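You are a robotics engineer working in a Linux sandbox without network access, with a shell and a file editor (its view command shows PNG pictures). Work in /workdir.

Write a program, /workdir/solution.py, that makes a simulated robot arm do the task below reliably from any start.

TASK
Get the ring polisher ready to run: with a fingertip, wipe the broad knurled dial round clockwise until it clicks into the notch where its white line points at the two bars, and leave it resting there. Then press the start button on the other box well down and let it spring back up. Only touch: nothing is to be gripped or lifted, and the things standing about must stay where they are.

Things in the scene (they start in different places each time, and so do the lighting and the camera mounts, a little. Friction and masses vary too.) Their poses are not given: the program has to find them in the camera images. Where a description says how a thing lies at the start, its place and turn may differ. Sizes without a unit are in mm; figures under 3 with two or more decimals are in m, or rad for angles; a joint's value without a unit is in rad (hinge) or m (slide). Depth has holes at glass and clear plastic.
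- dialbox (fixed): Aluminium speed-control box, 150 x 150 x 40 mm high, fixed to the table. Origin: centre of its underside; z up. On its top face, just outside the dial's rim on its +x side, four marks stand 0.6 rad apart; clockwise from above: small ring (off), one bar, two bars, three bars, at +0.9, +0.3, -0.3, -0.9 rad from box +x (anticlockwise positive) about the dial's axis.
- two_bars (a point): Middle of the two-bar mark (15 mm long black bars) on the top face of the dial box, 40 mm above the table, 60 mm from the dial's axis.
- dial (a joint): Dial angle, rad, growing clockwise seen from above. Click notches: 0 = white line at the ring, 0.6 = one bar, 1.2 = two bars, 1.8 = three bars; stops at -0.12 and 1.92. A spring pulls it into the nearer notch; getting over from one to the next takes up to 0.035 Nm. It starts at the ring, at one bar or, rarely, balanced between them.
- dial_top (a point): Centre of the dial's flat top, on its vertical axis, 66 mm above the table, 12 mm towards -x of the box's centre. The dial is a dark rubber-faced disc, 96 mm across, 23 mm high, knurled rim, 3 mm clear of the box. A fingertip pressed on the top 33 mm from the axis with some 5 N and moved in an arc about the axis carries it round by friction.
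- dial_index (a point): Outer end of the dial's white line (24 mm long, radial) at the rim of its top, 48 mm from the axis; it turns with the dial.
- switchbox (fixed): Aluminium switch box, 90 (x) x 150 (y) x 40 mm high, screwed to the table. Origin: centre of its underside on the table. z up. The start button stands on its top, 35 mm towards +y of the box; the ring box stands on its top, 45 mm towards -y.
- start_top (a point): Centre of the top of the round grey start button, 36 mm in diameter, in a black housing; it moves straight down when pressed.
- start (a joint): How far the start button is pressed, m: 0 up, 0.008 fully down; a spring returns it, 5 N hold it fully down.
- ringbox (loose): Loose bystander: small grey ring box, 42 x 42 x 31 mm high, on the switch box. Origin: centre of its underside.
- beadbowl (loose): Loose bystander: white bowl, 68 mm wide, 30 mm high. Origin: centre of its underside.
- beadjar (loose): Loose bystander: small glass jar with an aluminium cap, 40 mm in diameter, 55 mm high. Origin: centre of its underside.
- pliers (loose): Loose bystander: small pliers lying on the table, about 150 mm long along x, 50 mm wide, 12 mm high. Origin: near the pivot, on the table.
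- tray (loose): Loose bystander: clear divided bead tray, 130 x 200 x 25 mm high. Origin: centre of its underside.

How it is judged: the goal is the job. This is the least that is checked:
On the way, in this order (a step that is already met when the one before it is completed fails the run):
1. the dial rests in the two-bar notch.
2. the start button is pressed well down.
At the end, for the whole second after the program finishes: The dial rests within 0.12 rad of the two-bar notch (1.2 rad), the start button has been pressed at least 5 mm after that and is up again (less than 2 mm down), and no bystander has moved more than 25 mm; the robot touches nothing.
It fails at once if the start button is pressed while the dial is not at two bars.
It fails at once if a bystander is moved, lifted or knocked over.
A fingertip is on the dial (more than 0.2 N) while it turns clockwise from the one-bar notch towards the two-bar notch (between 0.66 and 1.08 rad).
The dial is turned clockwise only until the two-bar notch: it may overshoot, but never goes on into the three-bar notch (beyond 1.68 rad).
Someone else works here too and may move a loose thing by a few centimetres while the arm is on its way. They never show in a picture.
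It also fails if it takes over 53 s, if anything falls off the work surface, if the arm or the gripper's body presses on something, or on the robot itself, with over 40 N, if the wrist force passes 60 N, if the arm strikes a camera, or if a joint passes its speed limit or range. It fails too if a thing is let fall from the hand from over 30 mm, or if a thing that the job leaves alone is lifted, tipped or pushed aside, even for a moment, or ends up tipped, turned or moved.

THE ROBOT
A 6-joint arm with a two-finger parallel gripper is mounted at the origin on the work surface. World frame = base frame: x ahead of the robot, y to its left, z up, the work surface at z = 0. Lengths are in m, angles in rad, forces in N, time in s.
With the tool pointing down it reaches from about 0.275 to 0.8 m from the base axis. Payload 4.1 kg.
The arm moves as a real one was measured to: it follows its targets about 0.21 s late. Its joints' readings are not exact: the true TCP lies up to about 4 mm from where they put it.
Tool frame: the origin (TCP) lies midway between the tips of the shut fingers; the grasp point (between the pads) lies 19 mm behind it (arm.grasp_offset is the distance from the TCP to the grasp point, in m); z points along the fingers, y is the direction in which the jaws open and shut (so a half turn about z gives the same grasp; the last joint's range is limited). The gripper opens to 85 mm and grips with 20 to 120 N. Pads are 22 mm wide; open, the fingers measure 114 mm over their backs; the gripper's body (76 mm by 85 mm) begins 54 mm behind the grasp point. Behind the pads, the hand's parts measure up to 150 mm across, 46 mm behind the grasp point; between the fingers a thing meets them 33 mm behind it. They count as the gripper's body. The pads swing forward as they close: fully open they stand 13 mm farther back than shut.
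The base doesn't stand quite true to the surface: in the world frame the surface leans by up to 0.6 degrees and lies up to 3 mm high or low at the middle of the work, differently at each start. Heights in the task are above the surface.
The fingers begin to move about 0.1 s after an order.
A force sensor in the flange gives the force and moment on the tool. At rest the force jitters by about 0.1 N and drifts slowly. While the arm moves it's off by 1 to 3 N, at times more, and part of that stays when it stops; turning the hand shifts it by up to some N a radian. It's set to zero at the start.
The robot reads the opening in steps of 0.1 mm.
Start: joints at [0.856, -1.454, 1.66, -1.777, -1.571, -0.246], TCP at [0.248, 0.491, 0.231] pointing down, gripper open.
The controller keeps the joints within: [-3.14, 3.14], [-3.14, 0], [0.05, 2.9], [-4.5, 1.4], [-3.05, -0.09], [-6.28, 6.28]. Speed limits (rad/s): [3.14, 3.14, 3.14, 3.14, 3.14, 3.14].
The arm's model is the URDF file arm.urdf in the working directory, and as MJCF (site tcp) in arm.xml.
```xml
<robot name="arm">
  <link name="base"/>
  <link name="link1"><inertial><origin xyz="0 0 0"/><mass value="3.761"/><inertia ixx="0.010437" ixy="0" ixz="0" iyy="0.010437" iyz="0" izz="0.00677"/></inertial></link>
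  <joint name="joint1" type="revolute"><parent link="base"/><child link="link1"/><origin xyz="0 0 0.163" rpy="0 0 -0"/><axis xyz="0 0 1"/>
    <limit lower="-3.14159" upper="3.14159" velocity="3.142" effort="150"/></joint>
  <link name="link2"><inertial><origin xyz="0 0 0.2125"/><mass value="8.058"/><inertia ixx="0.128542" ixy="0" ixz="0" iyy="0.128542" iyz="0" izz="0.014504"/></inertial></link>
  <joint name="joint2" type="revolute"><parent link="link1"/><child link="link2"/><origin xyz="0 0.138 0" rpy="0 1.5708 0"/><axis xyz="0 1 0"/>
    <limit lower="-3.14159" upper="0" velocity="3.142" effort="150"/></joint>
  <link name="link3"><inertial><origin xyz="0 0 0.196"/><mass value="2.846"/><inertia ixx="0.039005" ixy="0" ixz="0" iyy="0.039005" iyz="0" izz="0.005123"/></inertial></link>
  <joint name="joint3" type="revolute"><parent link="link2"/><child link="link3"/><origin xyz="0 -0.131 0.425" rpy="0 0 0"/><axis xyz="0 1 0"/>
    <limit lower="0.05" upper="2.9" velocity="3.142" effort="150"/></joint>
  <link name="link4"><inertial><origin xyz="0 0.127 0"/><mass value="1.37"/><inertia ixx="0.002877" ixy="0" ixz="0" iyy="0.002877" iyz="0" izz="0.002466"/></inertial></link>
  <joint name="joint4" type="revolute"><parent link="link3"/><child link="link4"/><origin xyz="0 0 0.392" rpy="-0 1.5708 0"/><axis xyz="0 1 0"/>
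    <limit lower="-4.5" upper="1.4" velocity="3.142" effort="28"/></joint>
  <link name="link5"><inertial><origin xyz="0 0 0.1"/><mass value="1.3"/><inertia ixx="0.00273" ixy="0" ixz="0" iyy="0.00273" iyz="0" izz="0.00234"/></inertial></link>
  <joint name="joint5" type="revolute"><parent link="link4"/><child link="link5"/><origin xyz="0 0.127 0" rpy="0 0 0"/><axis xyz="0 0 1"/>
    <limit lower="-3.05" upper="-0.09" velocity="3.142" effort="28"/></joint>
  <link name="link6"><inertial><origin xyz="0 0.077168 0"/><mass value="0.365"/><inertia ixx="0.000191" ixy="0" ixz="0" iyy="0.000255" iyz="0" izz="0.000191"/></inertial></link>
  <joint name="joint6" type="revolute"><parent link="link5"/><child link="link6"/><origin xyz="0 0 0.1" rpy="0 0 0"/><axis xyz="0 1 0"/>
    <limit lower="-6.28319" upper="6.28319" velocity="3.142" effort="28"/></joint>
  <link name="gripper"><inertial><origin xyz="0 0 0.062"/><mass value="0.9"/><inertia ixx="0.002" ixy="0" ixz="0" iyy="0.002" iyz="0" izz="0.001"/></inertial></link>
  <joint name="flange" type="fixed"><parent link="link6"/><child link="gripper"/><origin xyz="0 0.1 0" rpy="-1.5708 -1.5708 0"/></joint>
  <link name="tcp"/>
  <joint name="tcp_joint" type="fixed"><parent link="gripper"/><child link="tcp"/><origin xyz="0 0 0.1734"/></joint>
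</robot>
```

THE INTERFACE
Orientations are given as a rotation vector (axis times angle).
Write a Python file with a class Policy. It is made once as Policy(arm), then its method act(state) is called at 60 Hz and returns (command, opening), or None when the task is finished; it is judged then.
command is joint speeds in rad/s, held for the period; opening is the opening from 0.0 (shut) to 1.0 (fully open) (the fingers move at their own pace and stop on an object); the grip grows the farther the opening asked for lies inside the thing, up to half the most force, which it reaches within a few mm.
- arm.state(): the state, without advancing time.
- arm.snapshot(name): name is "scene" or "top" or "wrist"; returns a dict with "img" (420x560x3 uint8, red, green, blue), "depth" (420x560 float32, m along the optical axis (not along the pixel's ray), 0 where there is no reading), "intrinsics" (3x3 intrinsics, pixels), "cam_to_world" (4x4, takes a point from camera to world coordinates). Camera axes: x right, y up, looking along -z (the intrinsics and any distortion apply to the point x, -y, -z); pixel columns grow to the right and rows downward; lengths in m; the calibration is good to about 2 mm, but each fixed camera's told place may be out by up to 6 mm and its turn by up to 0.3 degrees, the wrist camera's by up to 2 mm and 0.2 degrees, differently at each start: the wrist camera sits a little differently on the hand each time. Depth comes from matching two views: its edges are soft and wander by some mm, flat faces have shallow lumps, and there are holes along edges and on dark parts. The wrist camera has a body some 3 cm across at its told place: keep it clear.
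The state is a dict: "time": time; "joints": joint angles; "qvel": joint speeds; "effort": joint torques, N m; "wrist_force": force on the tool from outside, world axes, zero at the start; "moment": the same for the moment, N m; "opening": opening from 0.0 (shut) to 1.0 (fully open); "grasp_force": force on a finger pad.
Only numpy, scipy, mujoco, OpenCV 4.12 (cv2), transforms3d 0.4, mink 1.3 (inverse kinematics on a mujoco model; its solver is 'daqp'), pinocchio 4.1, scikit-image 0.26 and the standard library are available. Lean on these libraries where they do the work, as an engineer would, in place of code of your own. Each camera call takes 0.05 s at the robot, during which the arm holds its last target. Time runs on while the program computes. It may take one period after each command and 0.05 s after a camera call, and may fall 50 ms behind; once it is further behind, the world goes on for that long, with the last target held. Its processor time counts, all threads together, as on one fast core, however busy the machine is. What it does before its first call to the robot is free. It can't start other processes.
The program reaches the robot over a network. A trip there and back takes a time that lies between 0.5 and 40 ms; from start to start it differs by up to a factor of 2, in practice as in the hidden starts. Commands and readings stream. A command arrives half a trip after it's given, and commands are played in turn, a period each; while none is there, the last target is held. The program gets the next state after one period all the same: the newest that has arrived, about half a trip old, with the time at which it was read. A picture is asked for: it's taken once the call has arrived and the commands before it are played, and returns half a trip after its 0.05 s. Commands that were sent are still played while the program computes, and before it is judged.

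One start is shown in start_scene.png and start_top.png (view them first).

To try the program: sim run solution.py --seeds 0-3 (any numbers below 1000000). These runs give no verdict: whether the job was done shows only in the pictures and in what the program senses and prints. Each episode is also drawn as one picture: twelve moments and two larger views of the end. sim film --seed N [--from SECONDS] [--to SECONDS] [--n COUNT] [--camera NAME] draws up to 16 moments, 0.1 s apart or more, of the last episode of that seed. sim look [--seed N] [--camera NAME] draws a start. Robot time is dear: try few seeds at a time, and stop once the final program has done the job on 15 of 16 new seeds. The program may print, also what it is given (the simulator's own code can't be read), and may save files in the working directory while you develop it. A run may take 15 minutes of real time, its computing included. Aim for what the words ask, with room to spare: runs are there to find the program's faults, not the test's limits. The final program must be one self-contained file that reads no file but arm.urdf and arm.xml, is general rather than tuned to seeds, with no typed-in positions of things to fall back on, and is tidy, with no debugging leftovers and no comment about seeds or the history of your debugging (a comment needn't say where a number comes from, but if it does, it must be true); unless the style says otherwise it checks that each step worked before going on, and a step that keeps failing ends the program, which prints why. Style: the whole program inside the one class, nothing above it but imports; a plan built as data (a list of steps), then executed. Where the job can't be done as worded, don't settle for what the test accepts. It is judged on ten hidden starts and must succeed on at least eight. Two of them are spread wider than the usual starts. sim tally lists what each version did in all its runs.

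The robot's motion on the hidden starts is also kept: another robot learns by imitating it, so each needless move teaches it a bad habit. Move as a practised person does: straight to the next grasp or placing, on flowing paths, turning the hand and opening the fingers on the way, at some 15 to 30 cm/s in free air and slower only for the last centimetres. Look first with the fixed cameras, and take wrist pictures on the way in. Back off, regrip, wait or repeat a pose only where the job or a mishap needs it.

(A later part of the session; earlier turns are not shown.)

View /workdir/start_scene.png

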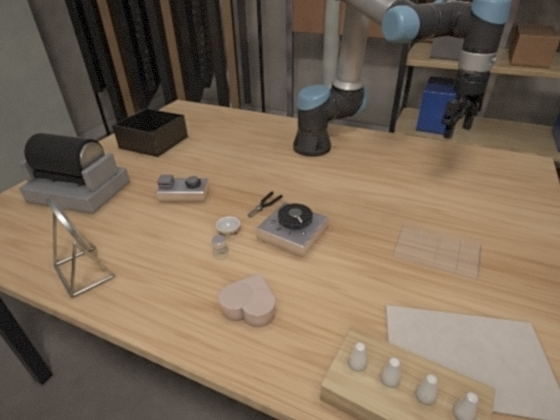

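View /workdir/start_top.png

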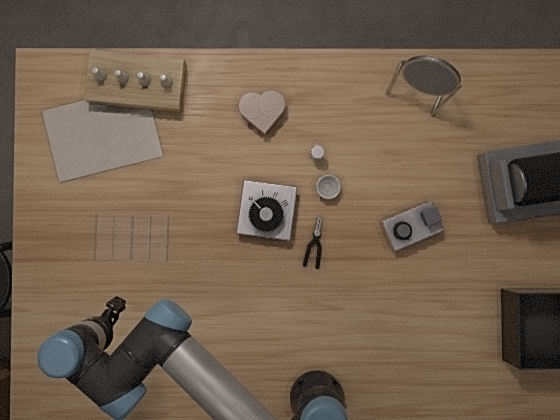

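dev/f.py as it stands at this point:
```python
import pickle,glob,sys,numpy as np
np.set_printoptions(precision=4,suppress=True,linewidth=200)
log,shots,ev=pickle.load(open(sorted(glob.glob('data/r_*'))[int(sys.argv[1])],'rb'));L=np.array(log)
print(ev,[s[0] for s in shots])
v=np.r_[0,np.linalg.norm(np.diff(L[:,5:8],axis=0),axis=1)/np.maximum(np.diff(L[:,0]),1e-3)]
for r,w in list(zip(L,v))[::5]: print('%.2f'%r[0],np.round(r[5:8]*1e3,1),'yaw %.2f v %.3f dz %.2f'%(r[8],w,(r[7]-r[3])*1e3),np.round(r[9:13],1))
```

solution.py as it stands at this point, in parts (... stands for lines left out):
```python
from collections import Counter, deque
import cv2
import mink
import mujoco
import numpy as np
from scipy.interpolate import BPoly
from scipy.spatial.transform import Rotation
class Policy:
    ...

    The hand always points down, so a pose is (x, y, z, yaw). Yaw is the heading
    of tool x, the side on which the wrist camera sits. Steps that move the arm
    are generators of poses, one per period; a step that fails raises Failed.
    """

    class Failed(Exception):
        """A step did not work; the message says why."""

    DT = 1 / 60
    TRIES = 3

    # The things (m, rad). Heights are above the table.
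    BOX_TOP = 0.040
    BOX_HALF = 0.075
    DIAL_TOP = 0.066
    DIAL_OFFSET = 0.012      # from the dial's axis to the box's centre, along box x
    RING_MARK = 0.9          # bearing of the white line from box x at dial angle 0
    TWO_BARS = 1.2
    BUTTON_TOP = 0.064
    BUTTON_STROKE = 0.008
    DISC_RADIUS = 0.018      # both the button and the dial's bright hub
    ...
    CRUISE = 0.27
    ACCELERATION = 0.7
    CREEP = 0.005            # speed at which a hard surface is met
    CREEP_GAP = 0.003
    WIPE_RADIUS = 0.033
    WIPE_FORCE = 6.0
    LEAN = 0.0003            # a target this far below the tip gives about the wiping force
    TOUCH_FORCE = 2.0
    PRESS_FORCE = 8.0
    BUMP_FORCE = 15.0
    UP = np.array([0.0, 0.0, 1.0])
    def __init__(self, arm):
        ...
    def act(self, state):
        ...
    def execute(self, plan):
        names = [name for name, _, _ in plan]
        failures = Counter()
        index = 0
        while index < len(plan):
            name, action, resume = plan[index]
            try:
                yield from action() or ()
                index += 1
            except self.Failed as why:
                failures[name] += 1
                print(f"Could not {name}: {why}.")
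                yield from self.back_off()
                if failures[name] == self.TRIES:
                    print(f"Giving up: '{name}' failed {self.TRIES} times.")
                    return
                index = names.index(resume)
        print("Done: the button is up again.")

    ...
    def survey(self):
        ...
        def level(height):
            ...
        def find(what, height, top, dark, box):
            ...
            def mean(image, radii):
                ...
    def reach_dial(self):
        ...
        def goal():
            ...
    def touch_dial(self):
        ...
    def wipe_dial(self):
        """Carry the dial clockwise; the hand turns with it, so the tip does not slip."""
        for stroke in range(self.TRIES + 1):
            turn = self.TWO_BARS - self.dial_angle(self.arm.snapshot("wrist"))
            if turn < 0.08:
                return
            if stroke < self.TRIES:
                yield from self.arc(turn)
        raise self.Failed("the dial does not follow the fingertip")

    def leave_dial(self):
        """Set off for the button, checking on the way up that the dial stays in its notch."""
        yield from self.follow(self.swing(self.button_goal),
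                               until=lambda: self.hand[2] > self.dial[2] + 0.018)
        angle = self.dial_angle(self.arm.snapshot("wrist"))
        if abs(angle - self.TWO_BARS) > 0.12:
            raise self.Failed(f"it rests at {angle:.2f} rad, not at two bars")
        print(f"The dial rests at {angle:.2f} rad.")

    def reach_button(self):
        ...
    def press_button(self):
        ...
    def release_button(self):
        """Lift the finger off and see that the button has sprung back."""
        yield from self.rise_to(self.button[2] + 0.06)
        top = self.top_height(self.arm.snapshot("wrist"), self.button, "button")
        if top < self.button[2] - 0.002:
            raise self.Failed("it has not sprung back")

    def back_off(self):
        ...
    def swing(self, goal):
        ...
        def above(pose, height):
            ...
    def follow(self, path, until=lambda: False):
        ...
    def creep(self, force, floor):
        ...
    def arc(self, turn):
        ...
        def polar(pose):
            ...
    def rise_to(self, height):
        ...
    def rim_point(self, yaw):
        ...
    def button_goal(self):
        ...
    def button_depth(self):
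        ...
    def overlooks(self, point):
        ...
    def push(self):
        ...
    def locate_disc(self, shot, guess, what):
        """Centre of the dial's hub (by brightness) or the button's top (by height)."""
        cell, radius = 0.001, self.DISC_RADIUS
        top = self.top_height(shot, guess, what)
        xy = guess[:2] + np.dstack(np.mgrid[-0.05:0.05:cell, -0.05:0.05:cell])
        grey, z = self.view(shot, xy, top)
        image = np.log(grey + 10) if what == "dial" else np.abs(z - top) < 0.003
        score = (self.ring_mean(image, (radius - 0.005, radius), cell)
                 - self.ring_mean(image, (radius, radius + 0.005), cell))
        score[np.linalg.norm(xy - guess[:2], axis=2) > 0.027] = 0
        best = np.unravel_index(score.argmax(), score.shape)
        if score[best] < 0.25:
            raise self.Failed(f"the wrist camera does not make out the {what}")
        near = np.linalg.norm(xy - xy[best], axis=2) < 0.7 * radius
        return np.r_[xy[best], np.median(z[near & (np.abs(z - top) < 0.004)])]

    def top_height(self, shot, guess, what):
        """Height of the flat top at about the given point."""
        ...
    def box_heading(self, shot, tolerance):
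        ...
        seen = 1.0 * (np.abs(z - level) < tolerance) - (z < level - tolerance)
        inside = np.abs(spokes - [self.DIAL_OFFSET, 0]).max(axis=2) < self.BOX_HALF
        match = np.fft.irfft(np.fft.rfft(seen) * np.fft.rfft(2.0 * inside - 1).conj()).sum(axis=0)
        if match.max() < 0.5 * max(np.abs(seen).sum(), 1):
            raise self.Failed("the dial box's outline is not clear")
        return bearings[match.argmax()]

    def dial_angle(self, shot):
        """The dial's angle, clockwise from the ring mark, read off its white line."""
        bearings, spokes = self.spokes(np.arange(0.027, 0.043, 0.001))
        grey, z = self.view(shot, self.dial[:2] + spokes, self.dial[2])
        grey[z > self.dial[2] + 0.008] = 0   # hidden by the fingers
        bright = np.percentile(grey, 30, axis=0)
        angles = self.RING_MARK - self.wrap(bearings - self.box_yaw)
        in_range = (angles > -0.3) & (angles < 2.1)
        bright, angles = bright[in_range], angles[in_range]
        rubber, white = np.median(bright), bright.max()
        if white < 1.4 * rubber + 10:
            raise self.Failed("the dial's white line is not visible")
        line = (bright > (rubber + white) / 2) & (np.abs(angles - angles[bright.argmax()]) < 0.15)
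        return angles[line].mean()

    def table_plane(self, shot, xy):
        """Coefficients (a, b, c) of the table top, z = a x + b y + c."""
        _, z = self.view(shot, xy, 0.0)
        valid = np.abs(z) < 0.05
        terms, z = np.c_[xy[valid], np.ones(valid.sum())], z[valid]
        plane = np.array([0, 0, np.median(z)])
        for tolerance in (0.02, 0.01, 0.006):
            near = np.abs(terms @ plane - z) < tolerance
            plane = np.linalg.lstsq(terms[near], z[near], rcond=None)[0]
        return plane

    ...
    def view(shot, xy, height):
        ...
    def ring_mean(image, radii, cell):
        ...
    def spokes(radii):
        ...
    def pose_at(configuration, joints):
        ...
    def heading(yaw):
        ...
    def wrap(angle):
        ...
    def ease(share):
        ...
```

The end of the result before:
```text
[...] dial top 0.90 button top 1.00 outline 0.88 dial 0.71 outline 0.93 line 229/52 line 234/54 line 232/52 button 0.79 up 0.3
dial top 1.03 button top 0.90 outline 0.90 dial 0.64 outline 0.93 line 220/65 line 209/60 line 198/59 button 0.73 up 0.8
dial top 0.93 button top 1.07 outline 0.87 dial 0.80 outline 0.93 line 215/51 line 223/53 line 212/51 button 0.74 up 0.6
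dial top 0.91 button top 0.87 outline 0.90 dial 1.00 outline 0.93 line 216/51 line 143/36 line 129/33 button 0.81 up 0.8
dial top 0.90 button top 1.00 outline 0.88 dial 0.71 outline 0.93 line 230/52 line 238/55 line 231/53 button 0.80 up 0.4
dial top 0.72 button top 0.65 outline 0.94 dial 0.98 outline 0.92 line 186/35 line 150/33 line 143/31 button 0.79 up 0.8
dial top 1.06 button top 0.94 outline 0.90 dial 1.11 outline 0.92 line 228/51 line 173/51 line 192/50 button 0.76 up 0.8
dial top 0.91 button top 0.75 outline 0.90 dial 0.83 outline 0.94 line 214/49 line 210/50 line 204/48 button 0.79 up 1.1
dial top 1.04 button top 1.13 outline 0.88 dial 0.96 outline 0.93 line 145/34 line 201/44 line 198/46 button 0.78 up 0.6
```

```bash
cd /workdir; sed -i 's/if top < self.button\[2\] - 0.002:/if top < self.button[2] - 0.0015:/' solution.py; sim run solution.py --seeds 100-107; sim run solution.py --seeds 108-115
```

```text
seed 100: ran (11.17 s, 0.31 s of it while the program computed)
  peaks (forces smoothed over 0.04 s; joint_speed as a share of its limit): {'wrist_N': 15.59, 'joint_speed': 0.24}
  printed:
    The dial rests at 1.25 rad.
    The button went down 8.2 mm.
    Done: the button is up again.
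seed 101: ran (13.12 s, 0.19 s of it while the program computed)
  peaks (forces smoothed over 0.04 s; joint_speed as a share of its limit): {'wrist_N': 16.03, 'joint_speed': 0.32}
  printed:
    The dial rests at 1.21 rad.
    The button went down 7.2 mm.
    Done: the button is up again.
seed 102: ran (11.12 s, 0.26 s of it while the program computed)
  peaks (forces smoothed over 0.04 s; joint_speed as a share of its limit): {'wrist_N': 16.2, 'joint_speed': 0.24}
  printed:
    The dial rests at 1.25 rad.
    The button went down 7.2 mm.
    Done: the button is up again.
seed 103: ran (13.02 s, 0.23 s of it while the program computed)
  peaks (forces smoothed over 0.04 s; joint_speed as a share of its limit): {'wrist_N': 15.32, 'joint_speed': 0.25}
  printed:
    The dial rests at 1.19 rad.
    The button went down 7.5 mm.
    Done: the button is up again.
seed 104: ran (10.59 s, 0.17 s of it while the program computed)
  peaks (forces smoothed over 0.04 s; joint_speed as a share of its limit): {'wrist_N': 17.17, 'joint_speed': 0.23}
  printed:
    The dial rests at 1.21 rad.
    The button went down 8.2 mm.
    Done: the button is up again.
seed 105: ran (11.45 s, 0.17 s of it while the program computed)
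  peaks (forces smoothed over 0.04 s; joint_speed as a share of its limit): {'wrist_N': 15.43, 'joint_speed': 0.31}
  printed:
    The dial rests at 1.31 rad.
    The button went down 7.9 mm.
    Done: the button is up again.
seed 106: ran (21.06 s, 0.2 s of it while the program computed)
  peaks (forces smoothed over 0.04 s; joint_speed as a share of its limit): {'wrist_N': 31.76, 'joint_speed': 0.79}
  printed:
    Could not leave the dial: it rests at 1.88 rad, not at two bars.
    Could not leave the dial: it rests at 1.71 rad, not at two bars.
    Could not leave the dial: it rests at 1.82 rad, not at two bars.
    Giving up: 'leave the dial' failed 3 times.
seed 107: ran (11.68 s, 0.24 s of it while the program computed)
  peaks (forces smoothed over 0.04 s; joint_speed as a share of its limit): {'wrist_N': 15.51, 'joint_speed': 0.31}
  printed:
    The dial rests at 1.25 rad.
    The button went down 8.1 mm.
    Done: the button is up again.
seed 100 drawn, picture: /workdir/pics/film_24_100.png
seed 101 drawn, picture: /workdir/pics/film_24_101.png
seed 102 drawn, picture: /workdir/pics/film_24_102.png
seed 103 drawn, picture: /workdir/pics/film_24_103.png
seed 104 drawn, picture: /workdir/pics/film_24_104.png
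seed 105 drawn, picture: /workdir/pics/film_24_105.png
seed 106 drawn, picture: /workdir/pics/film_24_106.png
seed 107 drawn, picture: /workdir/pics/film_24_107.png
8 run
seed 108: ran (12.09 s, 0.27 s of it while the program computed)
  peaks (forces smoothed over 0.04 s; joint_speed as a share of its limit): {'wrist_N': 14.34, 'joint_speed': 0.31}
  printed:
    The dial rests at 1.20 rad.
    The button went down 7.6 mm.
    Done: the button is up again.
seed 109: ran (13.32 s, 0.24 s of it while the program computed)
  peaks (forces smoothed over 0.04 s; joint_speed as a share of its limit): {'wrist_N': 14.76, 'joint_speed': 0.31}
  printed:
    The dial rests at 1.27 rad.
    The button went down 7.4 mm.
    Done: the button is up again.
seed 110: ran (11.79 s, 0.23 s of it while the program computed)
  peaks (forces smoothed over 0.04 s; joint_speed as a share of its limit): {'wrist_N': 12.76, 'joint_speed': 0.23}
  printed:
    The dial rests at 1.23 rad.
    The button went down 7.5 mm.
    Done: the button is up again.
seed 111: ran (12.06 s, 0.25 s of it while the program computed)
  peaks (forces smoothed over 0.04 s; joint_speed as a share of its limit): {'wrist_N': 14.34, 'joint_speed': 0.28}
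  printed:
    The dial rests at 1.24 rad.
    The button went down 7.9 mm.
    Done: the button is up again.
seed 112: ran (15.84 s, 0.17 s of it while the program computed)
  peaks (forces smoothed over 0.04 s; joint_speed as a share of its limit): {'wrist_N': 15.72, 'joint_speed': 0.42}
  printed:
    Could not leave the dial: it rests at 1.33 rad, not at two bars.
    The dial rests at 1.19 rad.
    The button went down 7.7 mm.
    Done: the button is up again.
seed 113: ran (11.21 s, 0.17 s of it while the program computed)
  peaks (forces smoothed over 0.04 s; joint_speed as a share of its limit): {'wrist_N': 16.33, 'joint_speed': 0.32}
  printed:
    The dial rests at 1.29 rad.
    The button went down 7.4 mm.
    Done: the button is up again.
seed 114: ran (12.81 s, 0.35 s of it while the program computed)
  peaks (forces smoothed over 0.04 s; joint_speed as a share of its limit): {'wrist_N': 16.68, 'joint_speed': 0.31}
  printed:
    The dial rests at 1.25 rad.
    The button went down 7.6 mm.
    Done: the button is up again.
seed 115: ran (12.56 s, 0.25 s of it while the program computed)
  peaks (forces smoothed over 0.04 s; joint_speed as a share of its limit): {'wrist_N': 15.7, 'joint_speed': 0.31}
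  printed:
    The dial rests at 1.29 rad.
    The button went down 8.2 mm.
    Done: the button is up again.
seed 108 drawn, picture: /workdir/pics/film_32_108.png
seed 109 drawn, picture: /workdir/pics/film_32_109.png
seed 110 drawn, picture: /workdir/pics/film_32_110.png
seed 111 drawn, picture: /workdir/pics/film_32_111.png
seed 112 drawn, picture: /workdir/pics/film_32_112.png
seed 113 drawn, picture: /workdir/pics/film_32_113.png
seed 114 drawn, picture: /workdir/pics/film_32_114.png
seed 115 drawn, picture: /workdir/pics/film_32_115.png
8 run
```

```bash
cd /workdir; cat solution.py dev/tail.py > dev/logged.py; sim run dev/logged.py --seeds 106;  python dev/f.py -1 | awk 'NR==1 || ($1>2.8 && $1<9)'; sim run dev/logged.py --seeds 112;  python dev/f.py -1 | awk 'NR==1 || ($1>3.8 && $1<8)'; python - <<'E'
import pickle,glob,numpy as np,cv2
ims=[]
for f in sorted(glob.glob('data/r_*'))[-2:]:
    log,shots,ev=pickle.load(open(f,'rb'))
    ims.append(np.hstack([shots[i][2]['img'][...,::-1] for i in (1,2,3,4)]))
cv2.imwrite('dev/m.png',np.vstack(ims))
E
```

View /workdir/dev/m.png

```text
seed 106: ran (21.06 s, 0.2 s of it while the program computed)
  peaks (forces smoothed over 0.04 s; joint_speed as a share of its limit): {'wrist_N': 31.76, 'joint_speed': 0.79}
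  printed:
    yaw -0.262; dial [ 0.622 -0.148  0.064] corr [-2.   3.   0.2]; yaw -0.288; t5.38 angle 0.030; t7.47 angle -0.206; t9.80 angle 1.986; t10.27 angle 1.875; Could not leave the dial: it rests at 1.88 rad, not at two bars.
    dial [ 0.62  -0.15   0.065] corr [-2.  -2.   0.5]; yaw -0.288; t14.18 angle 1.712; t14.66 angle 1.712; Could not leave the dial: it rests at 1.71 rad, not at two bars.
    dial [ 0.623 -0.148  0.064] corr [ 3.   2.  -0.3]; yaw -0.275; t18.43 angle 1.816; t18.91 angle 1.823; Could not leave the dial: it rests at 1.82 rad, not at two bars.
    Giving up: 'leave the dial' failed 3 times.
    wipe F min/med/max [ 3.2  5.3 21.4]; wipe F min/med/max [7.3 7.3 7.3]; wipe F min/med/max [7.1 7.1 7.1]; off -1.7 depth -0.2 [0.0, 0.0, 4.2, 5.4, 9.8, 11.1, 12.9, 14.2, 14.2, 15.5, 17.2, 18.4, 18.4, 19.8]
seed 106 drawn, picture: /workdir/pics/film_33_106.png
1 run
[(0.0, 'find the boxes'), (0.0, 'reach the dial'), (4.2167, 'touch the dial'), (5.3833, 'wipe to two bars'), (9.8, 'leave the dial'), (11.125, 'reach the dial'), (12.8917, 'touch the dial'), (14.175, 'wipe to two bars'), (14.175, 'leave the dial'), (15.5083, 'reach the dial'), (17.2083, 'touch the dial'), (18.425, 'wipe to two bars'), (18.425, 'leave the dial')] [0.0, 3.15, 5.3833, 7.4667, 9.8, 10.2667, 11.1417, 14.175, 14.6583, 15.525, 18.425, 18.9083]
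2.83 [518.1 -30.9 159.9] yaw 0.30 v 0.271 dz 15.60 [ 1.3 -0.5 -1.8 -1.2]
2.92 [528.6 -50.  154.5] yaw 0.28 v 0.269 dz 17.44 [ 3.  -0.7  1.   1. ]
3.00 [539.1 -69.  148.5] yaw 0.26 v 0.269 dz 19.96 [ 3.4 -1.   0.3 -0.2]
3.08 [549.6 -87.6 141.7] yaw 0.24 v 0.271 dz 23.24 [ 4.2 -1.7  1.2  1.3]
3.22 [ 565.9 -115.8  128.4] yaw 0.22 v 0.258 dz 19.87 [ 3.7 -1.3 -0.6 -0.3]
3.30 [ 573.3 -128.9  120.5] yaw 0.22 v 0.180 dz 21.09 [ 4.5 -1.   0.3  0.1]
3.38 [ 579.  -138.5  112.9] yaw 0.21 v 0.153 dz 21.51 [ 4.6 -2.3 -0.1 -0.1]
3.47 [ 583.2 -145.4  104.8] yaw 0.21 v 0.127 dz 19.91 [ 3.7 -0.9 -0.5 -0.6]
3.55 [ 586.  -149.8   97. ] yaw 0.21 v 0.104 dz 17.00 [ 3.2 -1.4  0.2 -0.2]
3.63 [ 587.7 -152.4   90.1] yaw 0.21 v 0.083 dz 13.75 [ 4.2 -1.9  0.   0.2]
3.72 [ 588.7 -153.7   84.4] yaw 0.21 v 0.060 dz 10.83 [ 3.5 -1.6 -0.6 -0.6]
3.80 [ 589.2 -154.4   79.9] yaw 0.21 v 0.050 dz 8.25 [ 2.6 -1.5  0.4  0.2]
3.88 [ 589.5 -154.7   76.3] yaw 0.21 v 0.038 dz 6.22 [ 3.5 -1.2  0.3  0. ]
3.97 [ 589.6 -154.8   73.7] yaw 0.21 v 0.029 dz 4.66 [ 2.9 -1.   0.2  0.2]
4.05 [ 589.7 -154.9   71.7] yaw 0.21 v 0.021 dz 3.49 [ 2.8 -1.3 -0.4  0. ]
4.13 [ 589.7 -154.9   70.2] yaw 0.21 v 0.016 dz 2.59 [ 2.7 -0.7  0.2  0.2]
4.22 [ 589.7 -154.9   69.1] yaw 0.21 v 0.012 dz 1.86 [ 2.8 -1.6 -0.   0.2]
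4.30 [ 589.7 -155.    68.2] yaw 0.21 v 0.009 dz 1.45 [ 2.1 -1.1  0.9  0.7]
4.38 [ 589.7 -155.    67.6] yaw 0.21 v 0.006 dz 1.28 [ 3.3 -0.8  0.7  0.9]
4.47 [ 589.7 -155.    67.1] yaw 0.21 v 0.006 dz 1.18 [ 3.2 -1.3  0.8  0.5]
4.55 [ 589.7 -155.    66.7] yaw 0.21 v 0.005 dz 1.14 [ 3.4 -0.9  0.3  0.2]
4.63 [ 589.7 -155.    66.2] yaw 0.21 v 0.005 dz 1.13 [ 3.4 -1.3  0.3  0.2]
4.72 [ 589.7 -155.    65.8] yaw 0.21 v 0.005 dz 1.12 [ 3.  -1.   0.5  0.3]
4.80 [ 589.7 -155.    65.4] yaw 0.21 v 0.005 dz 1.11 [ 2.9 -1.2  0.1  0.3]
4.88 [ 589.7 -155.    65. ] yaw 0.21 v 0.005 dz 1.11 [ 3.  -1.   0.6  0.6]
4.97 [ 589.7 -155.    64.6] yaw 0.21 v 0.005 dz 1.11 [ 3.3 -1.3  0.6  0.5]
5.05 [ 589.7 -155.    64.1] yaw 0.21 v 0.005 dz 1.11 [ 3.1 -1.5  0.6  0.5]
5.13 [ 589.7 -155.    63.7] yaw 0.21 v 0.005 dz 1.11 [ 3.4 -1.2  0.2  0.3]
5.22 [ 589.7 -155.    63.3] yaw 0.21 v 0.005 dz 1.11 [ 3.2 -0.9  0.2  0.2]
5.30 [ 589.7 -155.    62.9] yaw 0.21 v 0.005 dz 1.11 [ 2.6 -0.7  0.7  0.5]
5.38 [ 589.8 -155.1   62.7] yaw 0.21 v 0.002 dz 0.30 [-0.8 -0.6  7.6  7.2]
5.52 [ 589.8 -155.1   62.8] yaw 0.21 v 0.001 dz 0.29 [-0.1 -0.6  6.7  6.6]
5.60 [ 589.8 -155.1   62.8] yaw 0.21 v 0.001 dz 0.29 [-0.3 -0.8  6.1  5.9]
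5.68 [ 589.8 -154.8   62.8] yaw 0.20 v 0.004 dz 0.29 [ 0.5 -0.6  5.5  5.6]
5.77 [ 589.7 -154.4   62.8] yaw 0.19 v 0.007 dz 0.30 [-0.3 -1.4  5.5  5.4]
5.85 [ 589.5 -153.5   62.8] yaw 0.16 v 0.011 dz 0.30 [-0.  -1.6  5.4  5.1]
5.93 [ 589.4 -152.4   62.8] yaw 0.12 v 0.015 dz 0.31 [ 0.  -1.9  4.7  4.9]
6.02 [ 589.2 -151.    62.8] yaw 0.08 v 0.019 dz 0.32 [-1.2 -2.1  5.4  5.4]
6.10 [ 589.1 -149.2   62.8] yaw 0.03 v 0.022 dz 0.32 [-1.1 -2.2  5.6  5.5]
6.18 [ 589.1 -147.3   62.8] yaw -0.03 v 0.025 dz 0.32 [-1.1 -2.   7.   6.7]
6.27 [ 589.3 -145.1   62.8] yaw -0.10 v 0.027 dz 0.31 [-2.  -2.3  7.9  7.6]
6.35 [ 589.6 -142.8   62.8] yaw -0.17 v 0.028 dz 0.30 [-2.  -1.9  7.4  7.6]
6.43 [ 590.2 -140.4   62.9] yaw -0.24 v 0.030 dz 0.28 [-3.3 -1.7  8.   8. ]
6.52 [ 590.9 -138.    62.9] yaw -0.32 v 0.030 dz 0.26 [-3.6 -2.   7.9  7.8]
6.60 [ 591.8 -135.7   62.9] yaw -0.39 v 0.029 dz 0.25 [-2.6 -1.   8.   8. ]
6.68 [ 592.8 -133.5   62.9] yaw -0.47 v 0.030 dz 0.23 [-2.9 -2.3  6.8  7.2]
6.77 [ 594.  -131.4   62.9] yaw -0.54 v 0.029 dz 0.22 [-1.1 -1.4  6.8  6.8]
6.85 [ 595.4 -129.4   63. ] yaw -0.61 v 0.028 dz 0.21 [-0.5 -2.3  6.6  6.4]
6.93 [ 596.8 -127.6   63. ] yaw -0.68 v 0.027 dz 0.21 [ 0.7 -2.2  5.6  5.9]
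7.02 [ 598.3 -126.1   63. ] yaw -0.74 v 0.024 dz 0.22 [ 1.8 -2.5  4.4  4.3]
7.10 [ 599.6 -124.8   63. ] yaw -0.80 v 0.021 dz 0.24 [ 2.2 -3.7  4.4  4.4]
7.18 [ 600.8 -123.8   63. ] yaw -0.85 v 0.017 dz 0.25 [ 1.6 -3.7  4.   3.8]
7.27 [ 601.8 -123.    63. ] yaw -0.89 v 0.014 dz 0.27 [ 2.2 -3.3  3.9  4.3]
7.35 [ 602.6 -122.4   63.1] yaw -0.92 v 0.010 dz 0.29 [ 2.1 -3.6  4.4  4.2]
7.43 [ 603.1 -122.1   63.1] yaw -0.94 v 0.005 dz 0.30 [ 2.6 -3.7  4.6  4.6]
7.57 [ 603.4 -121.9   63.1] yaw -0.95 v 0.002 dz 0.31 [ 2.  -4.   4.2  4.2]
7.65 [ 603.4 -121.9   63.1] yaw -0.96 v 0.001 dz 0.33 [ 2.6 -4.1  4.2  4.3]
7.73 [ 603.5 -121.8   63.1] yaw -0.96 v 0.002 dz 0.34 [ 2.7 -3.8  4.2  4.5]
7.82 [ 603.8 -121.6   63.1] yaw -0.97 v 0.006 dz 0.35 [ 3.3 -3.5  4.4  4.3]
7.90 [ 604.4 -121.3   63.1] yaw -1.00 v 0.009 dz 0.37 [ 2.2 -3.8  4.8  4.8]
7.98 [ 605.2 -120.8   63.1] yaw -1.03 v 0.013 dz 0.38 [ 1.7 -3.7  5.3  4.8]
8.07 [ 606.3 -120.1   63.1] yaw -1.07 v 0.017 dz 0.39 [ 2.  -4.   5.3  5.2]
8.15 [ 607.7 -119.5   63.1] yaw -1.11 v 0.020 dz 0.40 [ 2.  -2.9  5.5  5.3]
8.23 [ 609.3 -118.8   63.1] yaw -1.17 v 0.023 dz 0.40 [ 1.2 -3.5  5.   4.7]
8.32 [ 611.2 -118.1   63.1] yaw -1.23 v 0.025 dz 0.41 [ 1.4 -4.9  5.3  5.2]
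8.40 [ 613.3 -117.5   63.1] yaw -1.30 v 0.027 dz 0.42 [ 2.5 -5.2  4.9  4.7]
8.48 [ 615.6 -117.    63.1] yaw -1.37 v 0.028 dz 0.43 [ 2.8 -4.1  4.5  4.8]
8.57 [ 618.  -116.7   63.2] yaw -1.45 v 0.029 dz 0.45 [ 2.4 -5.5  3.   3.5]
8.65 [ 620.5 -116.6   63.2] yaw -1.53 v 0.029 dz 0.47 [ 2.3 -5.4  4.5  3.7]
8.73 [ 623.  -116.6   63.2] yaw -1.61 v 0.030 dz 0.48 [ 2.2 -5.3  5.4  5. ]
8.82 [ 625.5 -116.9   63.2] yaw -1.69 v 0.029 dz 0.48 [-6.  -4.6  8.9  7.2]
8.90 [ 626.8 -117.3   63.1] yaw -1.77 v 0.020 dz 0.38 [-25.1  -1.3  21.4  20.8]
8.98 [ 629.1 -117.9   63.2] yaw -1.85 v 0.036 dz 0.28 [-15.5  -2.6  14.   14.9]
seed 112: ran (15.84 s, 0.17 s of it while the program computed)
  peaks (forces smoothed over 0.04 s; joint_speed as a share of its limit): {'wrist_N': 15.72, 'joint_speed': 0.42}
  printed:
    yaw -0.641; dial [0.601 0.3   0.063] corr [ 1.  -8.   3.5]; yaw -0.641; t4.20 angle 0.586; t5.67 angle 1.352; t6.17 angle 1.332; Could not leave the dial: it rests at 1.33 rad, not at two bars.
    dial [0.598 0.299 0.063] corr [-3.  -1.   0.1]; yaw -0.654; t10.03 angle 1.155; t10.53 angle 1.195; The dial rests at 1.19 rad.
    button [ 0.541 -0.147  0.063] corr [0.  1.  1.2]; The button went down 7.7 mm.
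    Done: the button is up again.
    wipe F min/med/max [2.9 6.  8.5]; wipe F min/med/max [7.2 7.2 7.2]; off -2.1 depth 7.8 [0.0, 0.0, 2.9, 4.2, 5.7, 7.1, 8.7, 10.0, 10.0, 10.5, 13.1, 13.7, 14.5]
seed 112 drawn, picture: /workdir/pics/film_34_112.png
1 run
[(0.0, 'find the boxes'), (0.0, 'reach the dial'), (2.9167, 'touch the dial'), (4.2, 'wipe to two bars'), (5.6667, 'leave the dial'), (7.0583, 'reach the dial'), (8.725, 'touch the dial'), (10.025, 'wipe to two bars'), (10.025, 'leave the dial'), (10.525, 'reach the button'), (13.0583, 'press the button'), (13.6583, 'release the button')] [0.0, 1.8333, 4.2, 5.6667, 6.1667, 7.075, 10.025, 10.525, 11.9083, 14.4917]
3.85 [570.7 286.9  62.6] yaw 0.41 v 0.005 dz 1.11 [ 0.4 -0.9 -0.  -0.1]
3.93 [570.7 286.9  62.2] yaw 0.41 v 0.006 dz 1.10 [ 0.4 -0.8  0.2 -0.2]
4.02 [570.7 286.9  61.7] yaw 0.41 v 0.005 dz 1.10 [ 0.4 -0.7  0.  -0.1]
4.10 [570.7 286.9  61.3] yaw 0.41 v 0.005 dz 1.11 [ 0.6 -0.8  0.  -0.1]
4.18 [570.8 286.9  61.1] yaw 0.41 v 0.001 dz 0.24 [-2.5 -2.6  7.   6.4]
4.32 [570.8 286.8  61.2] yaw 0.41 v 0.000 dz 0.29 [-3.1 -2.7  6.3  6.4]
4.40 [570.8 286.9  61.2] yaw 0.41 v 0.001 dz 0.29 [-2.  -2.9  5.8  5.7]
4.48 [570.7 287.1  61.2] yaw 0.40 v 0.004 dz 0.30 [-3.  -2.9  5.3  5.2]
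4.57 [570.5 287.5  61.2] yaw 0.38 v 0.007 dz 0.30 [-3.1 -3.2  6.6  6.3]
4.65 [570.1 288.2  61.2] yaw 0.36 v 0.011 dz 0.29 [-4.6 -5.   7.2  6.9]
4.73 [569.6 289.3  61.1] yaw 0.32 v 0.015 dz 0.28 [-6.1 -5.4  8.5  8.3]
4.82 [569.1 290.5  61.1] yaw 0.28 v 0.018 dz 0.26 [-7.4 -6.6  8.   8.1]
4.90 [568.6 292.1  61.1] yaw 0.23 v 0.022 dz 0.24 [-6.5 -5.7  7.2  7.4]
4.98 [568.1 294.   61.1] yaw 0.17 v 0.023 dz 0.24 [-6.4 -5.4  7.1  6.8]
5.07 [567.7 295.9  61.1] yaw 0.11 v 0.025 dz 0.23 [-4.9 -3.8  7.   6.7]
5.15 [567.4 298.   61.1] yaw 0.06 v 0.025 dz 0.23 [-5.6 -3.7  6.3  6.2]
5.23 [567.3 300.   61.1] yaw 0.00 v 0.023 dz 0.24 [-4.8 -2.6  4.   4.1]
5.32 [567.3 301.8  61.1] yaw -0.05 v 0.021 dz 0.26 [-3.9 -3.3  3.2  3. ]
5.40 [567.4 303.4  61.1] yaw -0.10 v 0.017 dz 0.29 [-3.4 -2.7  3.6  3.2]
5.48 [567.5 304.7  61.1] yaw -0.14 v 0.015 dz 0.31 [-3.2 -3.2  4.2  4.1]
5.57 [567.6 305.6  61.1] yaw -0.17 v 0.010 dz 0.32 [-3.6 -3.3  4.4  4.5]
5.65 [567.7 306.2  61.1] yaw -0.19 v 0.005 dz 0.33 [-2.5 -3.4  5.   4.6]
5.78 [567.8 306.6  61.1] yaw -0.20 v 0.002 dz -2.60 [-2.7 -3.   4.9  5. ]
5.87 [567.7 306.7  61.4] yaw -0.20 v 0.008 dz -9.95 [-0.3 -1.8 -0.6 -0.6]
5.95 [567.7 306.5  63.7] yaw -0.20 v 0.043 dz -18.26 [-0.2 -1.5 -0.9 -0.9]
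6.03 [567.5 305.   69.2] yaw -0.20 v 0.087 dz -23.02 [ 0.3 -1.4  0.4 -0. ]
6.12 [567.1 299.7  77.2] yaw -0.21 v 0.136 dz -24.01 [-0.7 -0.8  0.6  0.4]
6.26 [565.5 279.3  92.3] yaw -0.21 v 0.192 dz -15.96 [ 1.  -2.1  1.8  1.5]
6.34 [564.3 266.8  98.9] yaw -0.21 v 0.168 dz -13.36 [-0.3 -1.4 -0.2 -0.2]
6.42 [563.1 254.  104.4] yaw -0.21 v 0.162 dz -8.76 [-1.5 -0.6 -0.2 -0.4]
6.51 [562.1 243.6 108.6] yaw -0.21 v 0.113 dz -8.28 [-0.7 -3.  -0.8 -0.6]
6.59 [561.4 237.4 111.7] yaw -0.21 v 0.067 dz -12.34 [-0.1 -1.7 -0.1 -0. ]
6.67 [560.9 234.3 115.5] yaw -0.21 v 0.061 dz -16.78 [-0.1 -1.3 -0.8 -0.8]
6.76 [560.8 232.8 121.1] yaw -0.21 v 0.076 dz -18.31 [ 0.  -1.6 -0.9 -1.1]
6.84 [560.7 232.1 127.9] yaw -0.21 v 0.083 dz -15.24 [ 0.1 -2.8  0.   0.1]
6.92 [560.8 231.8 134.3] yaw -0.21 v 0.070 dz -8.95 [-0.3 -1.6  0.7  0.2]
7.01 [560.8 231.6 138.7] yaw -0.21 v 0.042 dz -4.53 [-0.3 -1.3  0.2  0.1]
7.14 [560.7 231.5 141.9] yaw -0.21 v 0.017 dz -2.32 [ 0.3 -1.3 -0.4 -0.2]
7.22 [560.5 231.7 142.7] yaw -0.21 v 0.011 dz -5.43 [-0.  -1.3 -0.3 -0.5]
7.31 [559.9 232.5 144.1] yaw -0.21 v 0.031 dz -9.08 [-0.1 -1.9  0.5 -0. ]
7.39 [558.8 235.7 147. ] yaw -0.19 v 0.070 dz -6.82 [ 0.  -1.7  0.3 -0.1]
7.47 [557.9 242.5 150.2] yaw -0.14 v 0.102 dz 3.11 [ 0.5 -2.5  0.7  0.1]
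7.56 [557.8 251.8 150.9] yaw -0.04 v 0.118 dz 14.32 [ 1.  -2.4 -0.  -0.4]
7.64 [558.6 261.2 147.4] yaw 0.08 v 0.125 dz 22.82 [ 0.1 -1.3 -0.2 -0.6]
7.72 [560.1 269.1 140.2] yaw 0.20 v 0.134 dz 28.11 [-0.1 -3.1  1.7  1.2]
7.81 [561.9 275.2 130.4] yaw 0.29 v 0.143 dz 30.34 [ 0.1 -0.6  1.   0.8]
7.89 [563.7 279.5 119.3] yaw 0.35 v 0.145 dz 28.26 [ 0.1 -1.6 -0.5 -0.3]
7.97 [565.1 282.2 108.1] yaw 0.38 v 0.132 dz 23.92 [-0.2 -0.7 -0.7 -1.2]
```

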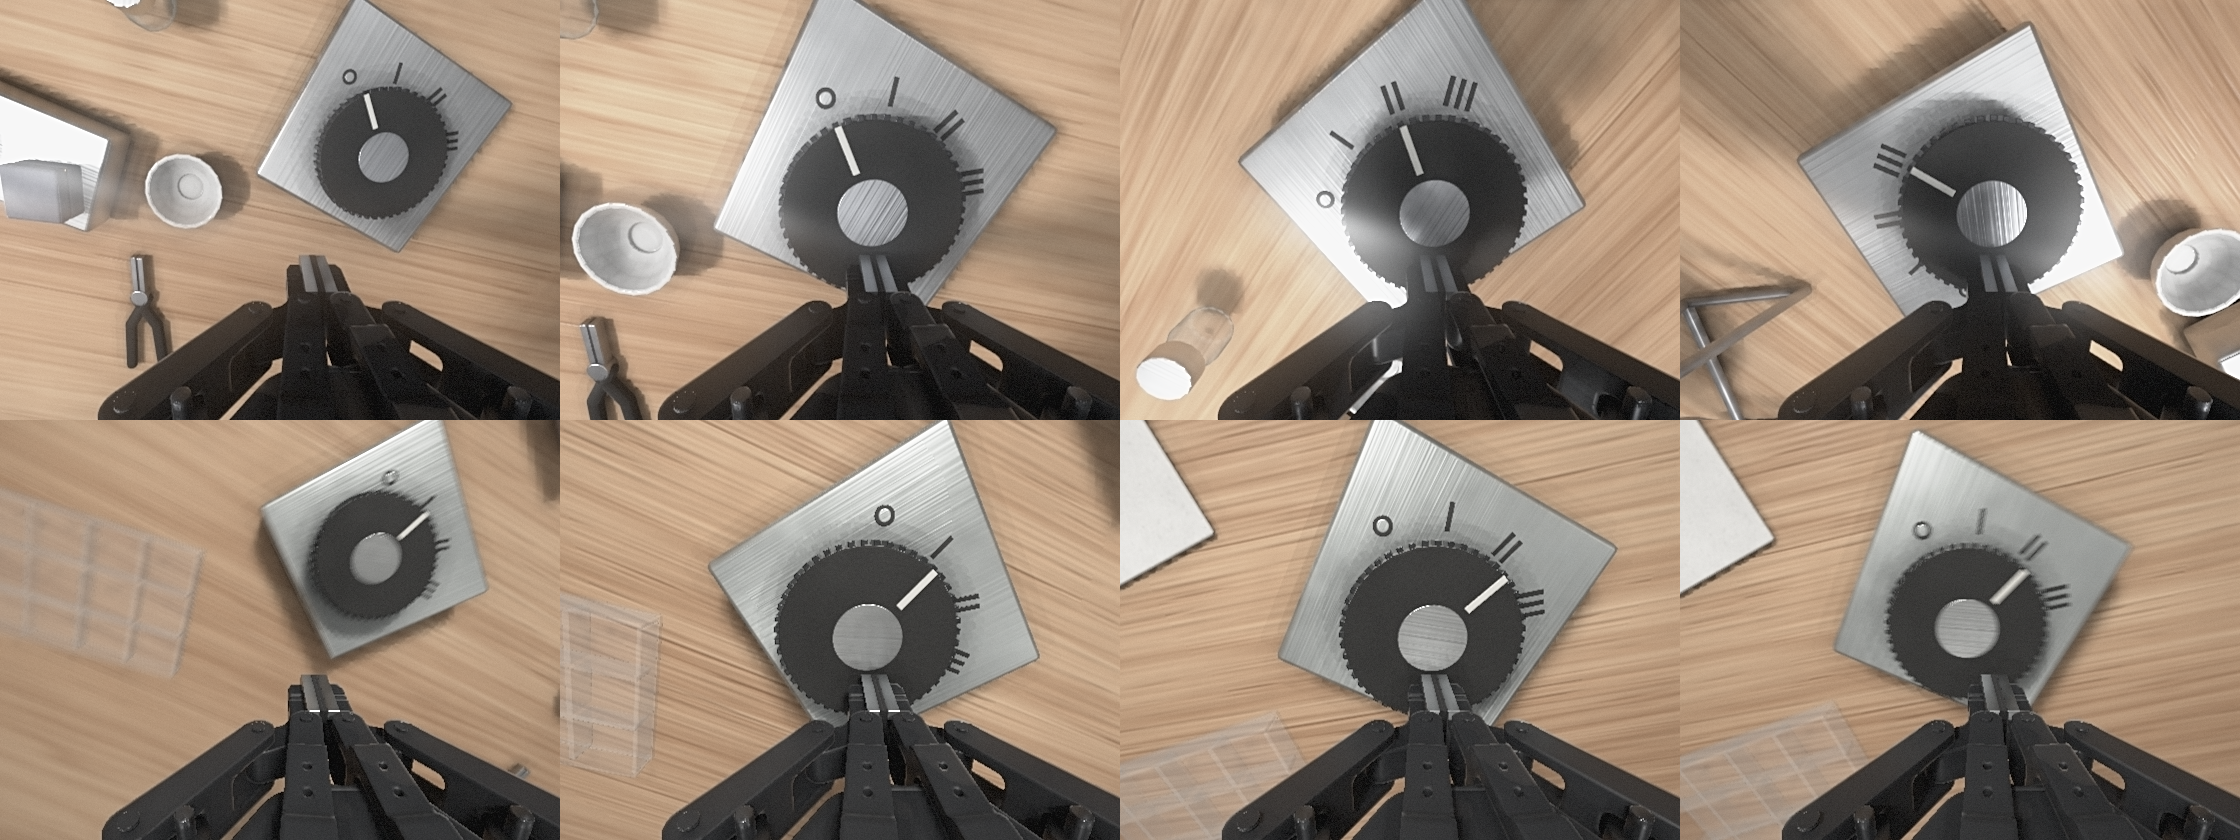

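```bash
cd /workdir; cp solution.py dev/v1.py; python - <<'E'
s=open('solution.py').read()
def rep(a,b):
    global s
    assert s.count(a)==1,a
    s=s.replace(a,b)
a=s.index('    def dial_angle'); b=s.index('    def table_plane')
s=s[:a]+'''    def dial_angle(self, shot):
        """The dial's angle, clockwise from the ring mark, read off its white line.

        The line is told from glare by being narrow: darker rubber lies on both sides.
        """
        centre = self.locate_disc(shot, self.dial, "dial")
        bearings, spokes = self.spokes(np.arange(0.027, 0.043, 0.001))
        grey, z = self.view(shot, centre[:2] + spokes, centre[2])
        ridge = grey - np.maximum(np.roll(grey, 12, axis=1), np.roll(grey, -12, axis=1))
        ridge[z > centre[2] + 0.008] = 0   # hidden by the fingers
        angles = self.RING_MARK - self.wrap(bearings - self.box_yaw)
        ridge = np.percentile(ridge, 30, axis=0) * ((angles > -0.3) & (angles < 2.1))
        if ridge.max() < 25:
            raise self.Failed("the dial's white line is not visible")
        line = (ridge > ridge.max() / 2) & (np.abs(angles - angles[ridge.argmax()]) < 0.15)
        return np.average(angles[line], weights=ridge[line])

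'''+s[b:]
rep('''        near = np.linalg.norm(xy - xy[best], axis=2) < 0.7 * radius
        return np.r_[xy[best], np.median(z[near & (np.abs(z - top) < 0.004)])]
''','''        near = np.linalg.norm(xy - xy[best], axis=2) < 0.7 * radius
        weights = near * np.maximum(score - 0.75 * score[best], 0)
        centre = np.average(xy[near], axis=0, weights=weights[near])
        return np.r_[centre, np.median(z[near & (np.abs(z - top) < 0.004)])]
''')
open('solution.py','w').write(s)
E
cat > dev/g.py <<'E'
import numpy as np,pickle,glob
np.set_printoptions(precision=1,suppress=True,linewidth=200)
s=open('solution.py').read().replace("        if ridge.max() <","        self.rm=(ridge.max(),ridge[np.abs(angles-angles[ridge.argmax()])>.2].max())\n        if ridge.max() <")
ns={};exec(s,ns)
class A:
    def snapshot(s,n): return s.s
for f in sorted(glob.glob('data/r_*'))[3:]:
    log,sh,ev=pickle.load(open(f,'rb'))
    a=A();p=ns['Policy'](a);a.s=sh[0][2];p.survey();d=p.locate_disc(sh[1][2],p.dial,'dial');p.dial=d;y0=p.box_heading(sh[1][2],.005)
    o=''
    for i in range(2,len(sh)):
        try:
            c=p.locate_disc(sh[i][2],d,'dial'); p.dial=c; y=p.box_heading(sh[i][2],.005)
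            if i==2: p.box_yaw=y; o+='dyaw %.3f '%p.wrap(y-y0)
            an=p.dial_angle(sh[i][2]); o+='| %.1f %s %.3f y%.2f (%d/%d) '%(sh[i][0],(c-d)[:2]*1e3,an,p.wrap(y-p.box_yaw),*p.rm)
        except Exception as e: pass
    print(o)
E
python dev/g.py 2>/dev/null
```

```text
dyaw -0.013 | 5.3 [0.5 0.1] 0.575 y0.00 (161/0) | 6.8 [-0.  -0.8] 1.238 y0.04 (164/0) | 7.3 [-0.2 -0.7] 1.202 y0.04 (158/0) 
dyaw 0.026 | 4.3 [0.1 0.1] 0.023 y0.00 (163/0) | 6.4 [-1.1 -0. ] 1.239 y-0.01 (101/0) | 6.9 [-0.9 -0.1] 1.252 y-0.04 (95/0) | 8.0 [-0.9  0.2] 1.242 y-0.04 (194/2) 
dyaw 0.026 | 4.1 [-0.5  1. ] 0.612 y0.00 (182/0) | 5.7 [-1.  1.] 1.280 y-0.05 (181/0) | 6.1 [-1.1  0.5] 1.240 y-0.05 (178/0) 
dyaw 0.000 | 2.9 [ 0.1 -0.4] 0.593 y0.00 (120/0) | 5.4 [0.4 0. ] 0.598 y-0.03 (127/0) | 6.6 [ 0.4 -0.8] 0.952 y-0.04 (126/0) | 7.7 [ 0.2 -1.3] 1.227 y-0.05 (132/0) | 8.1 [-0.  -1.4] 1.227 y-0.05 (123/0) | 8.9 [-0.5 -1.5] 1.221 y-0.01 (118/0) | 11.3 [0.4 0.2] 1.227 y0.01 (126/1) | 11.8 [ 0.3 -0.2] 1.227 y0.01 (127/0) | 12.4 [-0.6 -1.2] 1.214 y-0.01 (134/0) 
dyaw 0.026 | 4.4 [0.2 0.3] 0.624 y0.00 (142/0) | 5.9 [ 0.2 -0.8] 1.255 y-0.05 (116/0) | 6.3 [ 0.1 -1. ] 1.234 y-0.05 (112/0) | 7.5 [-0.3 -2.1] 1.222 y-0.03 (167/1) 
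dyaw -0.026 | 5.2 [0.5 0.2] 0.579 y0.00 (173/0) | 6.6 [-0.3 -1.3] 1.225 y0.05 (127/1) | 7.1 [-0.6 -1.2] 1.198 y0.05 (142/0) 
dyaw 0.000 | 5.1 [0.3 0.5] 0.312 y0.00 (161/0) | 6.9 [ 0.2 -0.7] 1.267 y0.03 (161/0) | 7.3 [ 0.  -0.6] 1.214 y0.03 (156/0) 
dyaw -0.026 | 4.4 [-0.3  1.4] -0.018 y0.00 (108/1) | 6.6 [0.  0.3] 1.239 y0.05 (149/1) | 7.0 [ 0.  -0.4] 1.187 y0.04 (146/0) | 8.1 [ 0.6 -1.1] 1.169 y0.01 (109/0) 
dyaw -0.026 | 5.4 [ 0.5 -0.2] -0.019 y0.00 (153/0) | 7.5 [-0.9 -1.7] 1.163 y0.05 (124/0) | 9.8 [-3.1 -0.8] 1.893 y0.05 (115/1) | 10.3 [-3.2 -0.6] 1.775 y0.05 (98/0) | 11.1 [-2.7 -1.2] 1.778 y0.03 (110/0) | 14.2 [ 0.5 -0. ] 1.777 y0.00 (162/0) | 14.7 [0.5 0.1] 1.778 y0.00 (155/0) | 15.5 [0.2 0.3] 1.778 y0.04 (164/0) | 18.4 [0.6 0. ] 1.776 y0.00 (161/0) | 18.9 [0.5 0.1] 1.777 y0.00 (154/0) 
dyaw 0.000 | 4.2 [-1.6  0.9] 0.606 y0.00 (170/0) | 5.7 [-2.3 -0.5] 1.287 y-0.04 (174/1) | 6.2 [-3.2 -2.2] 1.221 y-0.01 (159/0) | 7.1 [-3.1 -1.2] 1.215 y-0.01 (167/0) | 10.0 [-1.8  0.9] 1.226 y0.01 (175/0) | 10.5 [-2.3 -0.9] 1.226 y0.03 (162/0)
```

```bash
cd /workdir; python - <<'E'
s=open('solution.py').read()
def rep(a,b):
    global s
    assert s.count(a)==1,a
    s=s.replace(a,b)
rep('''        """A step did not work; the message says why."""
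''','''        """A step did not work; the message says why."""

    class Ruined(Failed):
        """A failure that trying again cannot mend."""
''')
rep('''                if failures[name] == self.TRIES:
                    print(f"Giving up: '{name}' failed {self.TRIES} times.")
''','''                if failures[name] == self.TRIES or isinstance(why, self.Ruined):
                    print(f"Giving up after {failures[name]} failure(s) to {name}.")
''')
rep('''self.TWO_BARS - self.dial_angle(self.arm.snapshot("wrist"))''','''self.TWO_BARS - self.read_dial()''')
rep('''        angle = self.dial_angle(self.arm.snapshot("wrist"))
''','''        angle = self.read_dial()
        if angle > self.TWO_BARS + 0.3:
            raise self.Ruined(f"it has gone on to {angle:.2f} rad and may only turn clockwise")
''')
rep('''    def dial_angle(self, shot):
''','''    def read_dial(self):
        """Take a wrist picture, update the dial's axis from it and return the dial's angle."""
        shot = self.arm.snapshot("wrist")
        self.dial = self.locate_disc(shot, self.dial, "dial")
        return self.dial_angle(shot)

    def dial_angle(self, shot):
''')
rep('''        centre = self.locate_disc(shot, self.dial, "dial")
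''','')
rep("self.view(shot, centre[:2] + spokes, centre[2])","self.view(shot, self.dial[:2] + spokes, self.dial[2])")
rep("z > centre[2] + 0.008","z > self.dial[2] + 0.008")
open('solution.py','w').write(s)
E
sed -i "s/p=super().locate_disc(sh,g,w); print.*/return super().locate_disc(sh,g,w)/" dev/tail.py
cat solution.py dev/tail.py > dev/logged.py; sim run dev/logged.py --seeds 105,106,112
```

```text
seed 105: ran (11.33 s, 0.07 s of it while the program computed)
  peaks (forces smoothed over 0.04 s; joint_speed as a share of its limit): {'wrist_N': 16.47, 'joint_speed': 0.31}
  printed:
    yaw -0.262; yaw -0.288; t3.92 angle -0.003; t6.04 angle 1.278; t6.51 angle 1.208; The dial rests at 1.21 rad.
    The button went down 7.9 mm.
    Done: the button is up again.
    wipe F min/med/max [2.6 6.7 9.9]; off -0.5 depth 8.1 [0.0, 0.0, 3.0, 3.9, 6.0, 6.5, 8.5, 9.2, 10.0]
seed 106: ran (12.78 s, 0.07 s of it while the program computed)
  peaks (forces smoothed over 0.04 s; joint_speed as a share of its limit): {'wrist_N': 14.0, 'joint_speed': 0.35}
  printed:
    yaw -0.262; yaw -0.301; t5.26 angle -0.006; t7.38 angle 1.242; t7.86 angle 1.201; The dial rests at 1.20 rad.
    The button went down 8.0 mm.
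    Done: the button is up again.
    wipe F min/med/max [3.8 5.7 7.9]; off -1.5 depth 8.1 [0.0, 0.0, 4.1, 5.3, 7.4, 7.9, 9.9, 10.6, 11.4]
seed 112: ran (11.56 s, 0.17 s of it while the program computed)
  peaks (forces smoothed over 0.04 s; joint_speed as a share of its limit): {'wrist_N': 14.72, 'joint_speed': 0.23}
  printed:
    yaw -0.641; yaw -0.641; t4.20 angle 0.607; t5.65 angle 1.234; t6.15 angle 1.228; The dial rests at 1.23 rad.
    The button went down 7.8 mm.
    Done: the button is up again.
    wipe F min/med/max [3.1 5.8 7.4]; off -2.0 depth 7.9 [0.0, 0.0, 2.9, 4.2, 5.7, 6.2, 8.8, 9.4, 10.2]
seed 105 drawn, picture: /workdir/pics/film_37_105.png
seed 106 drawn, picture: /workdir/pics/film_37_106.png
seed 112 drawn, picture: /workdir/pics/film_37_112.png
3 run
```

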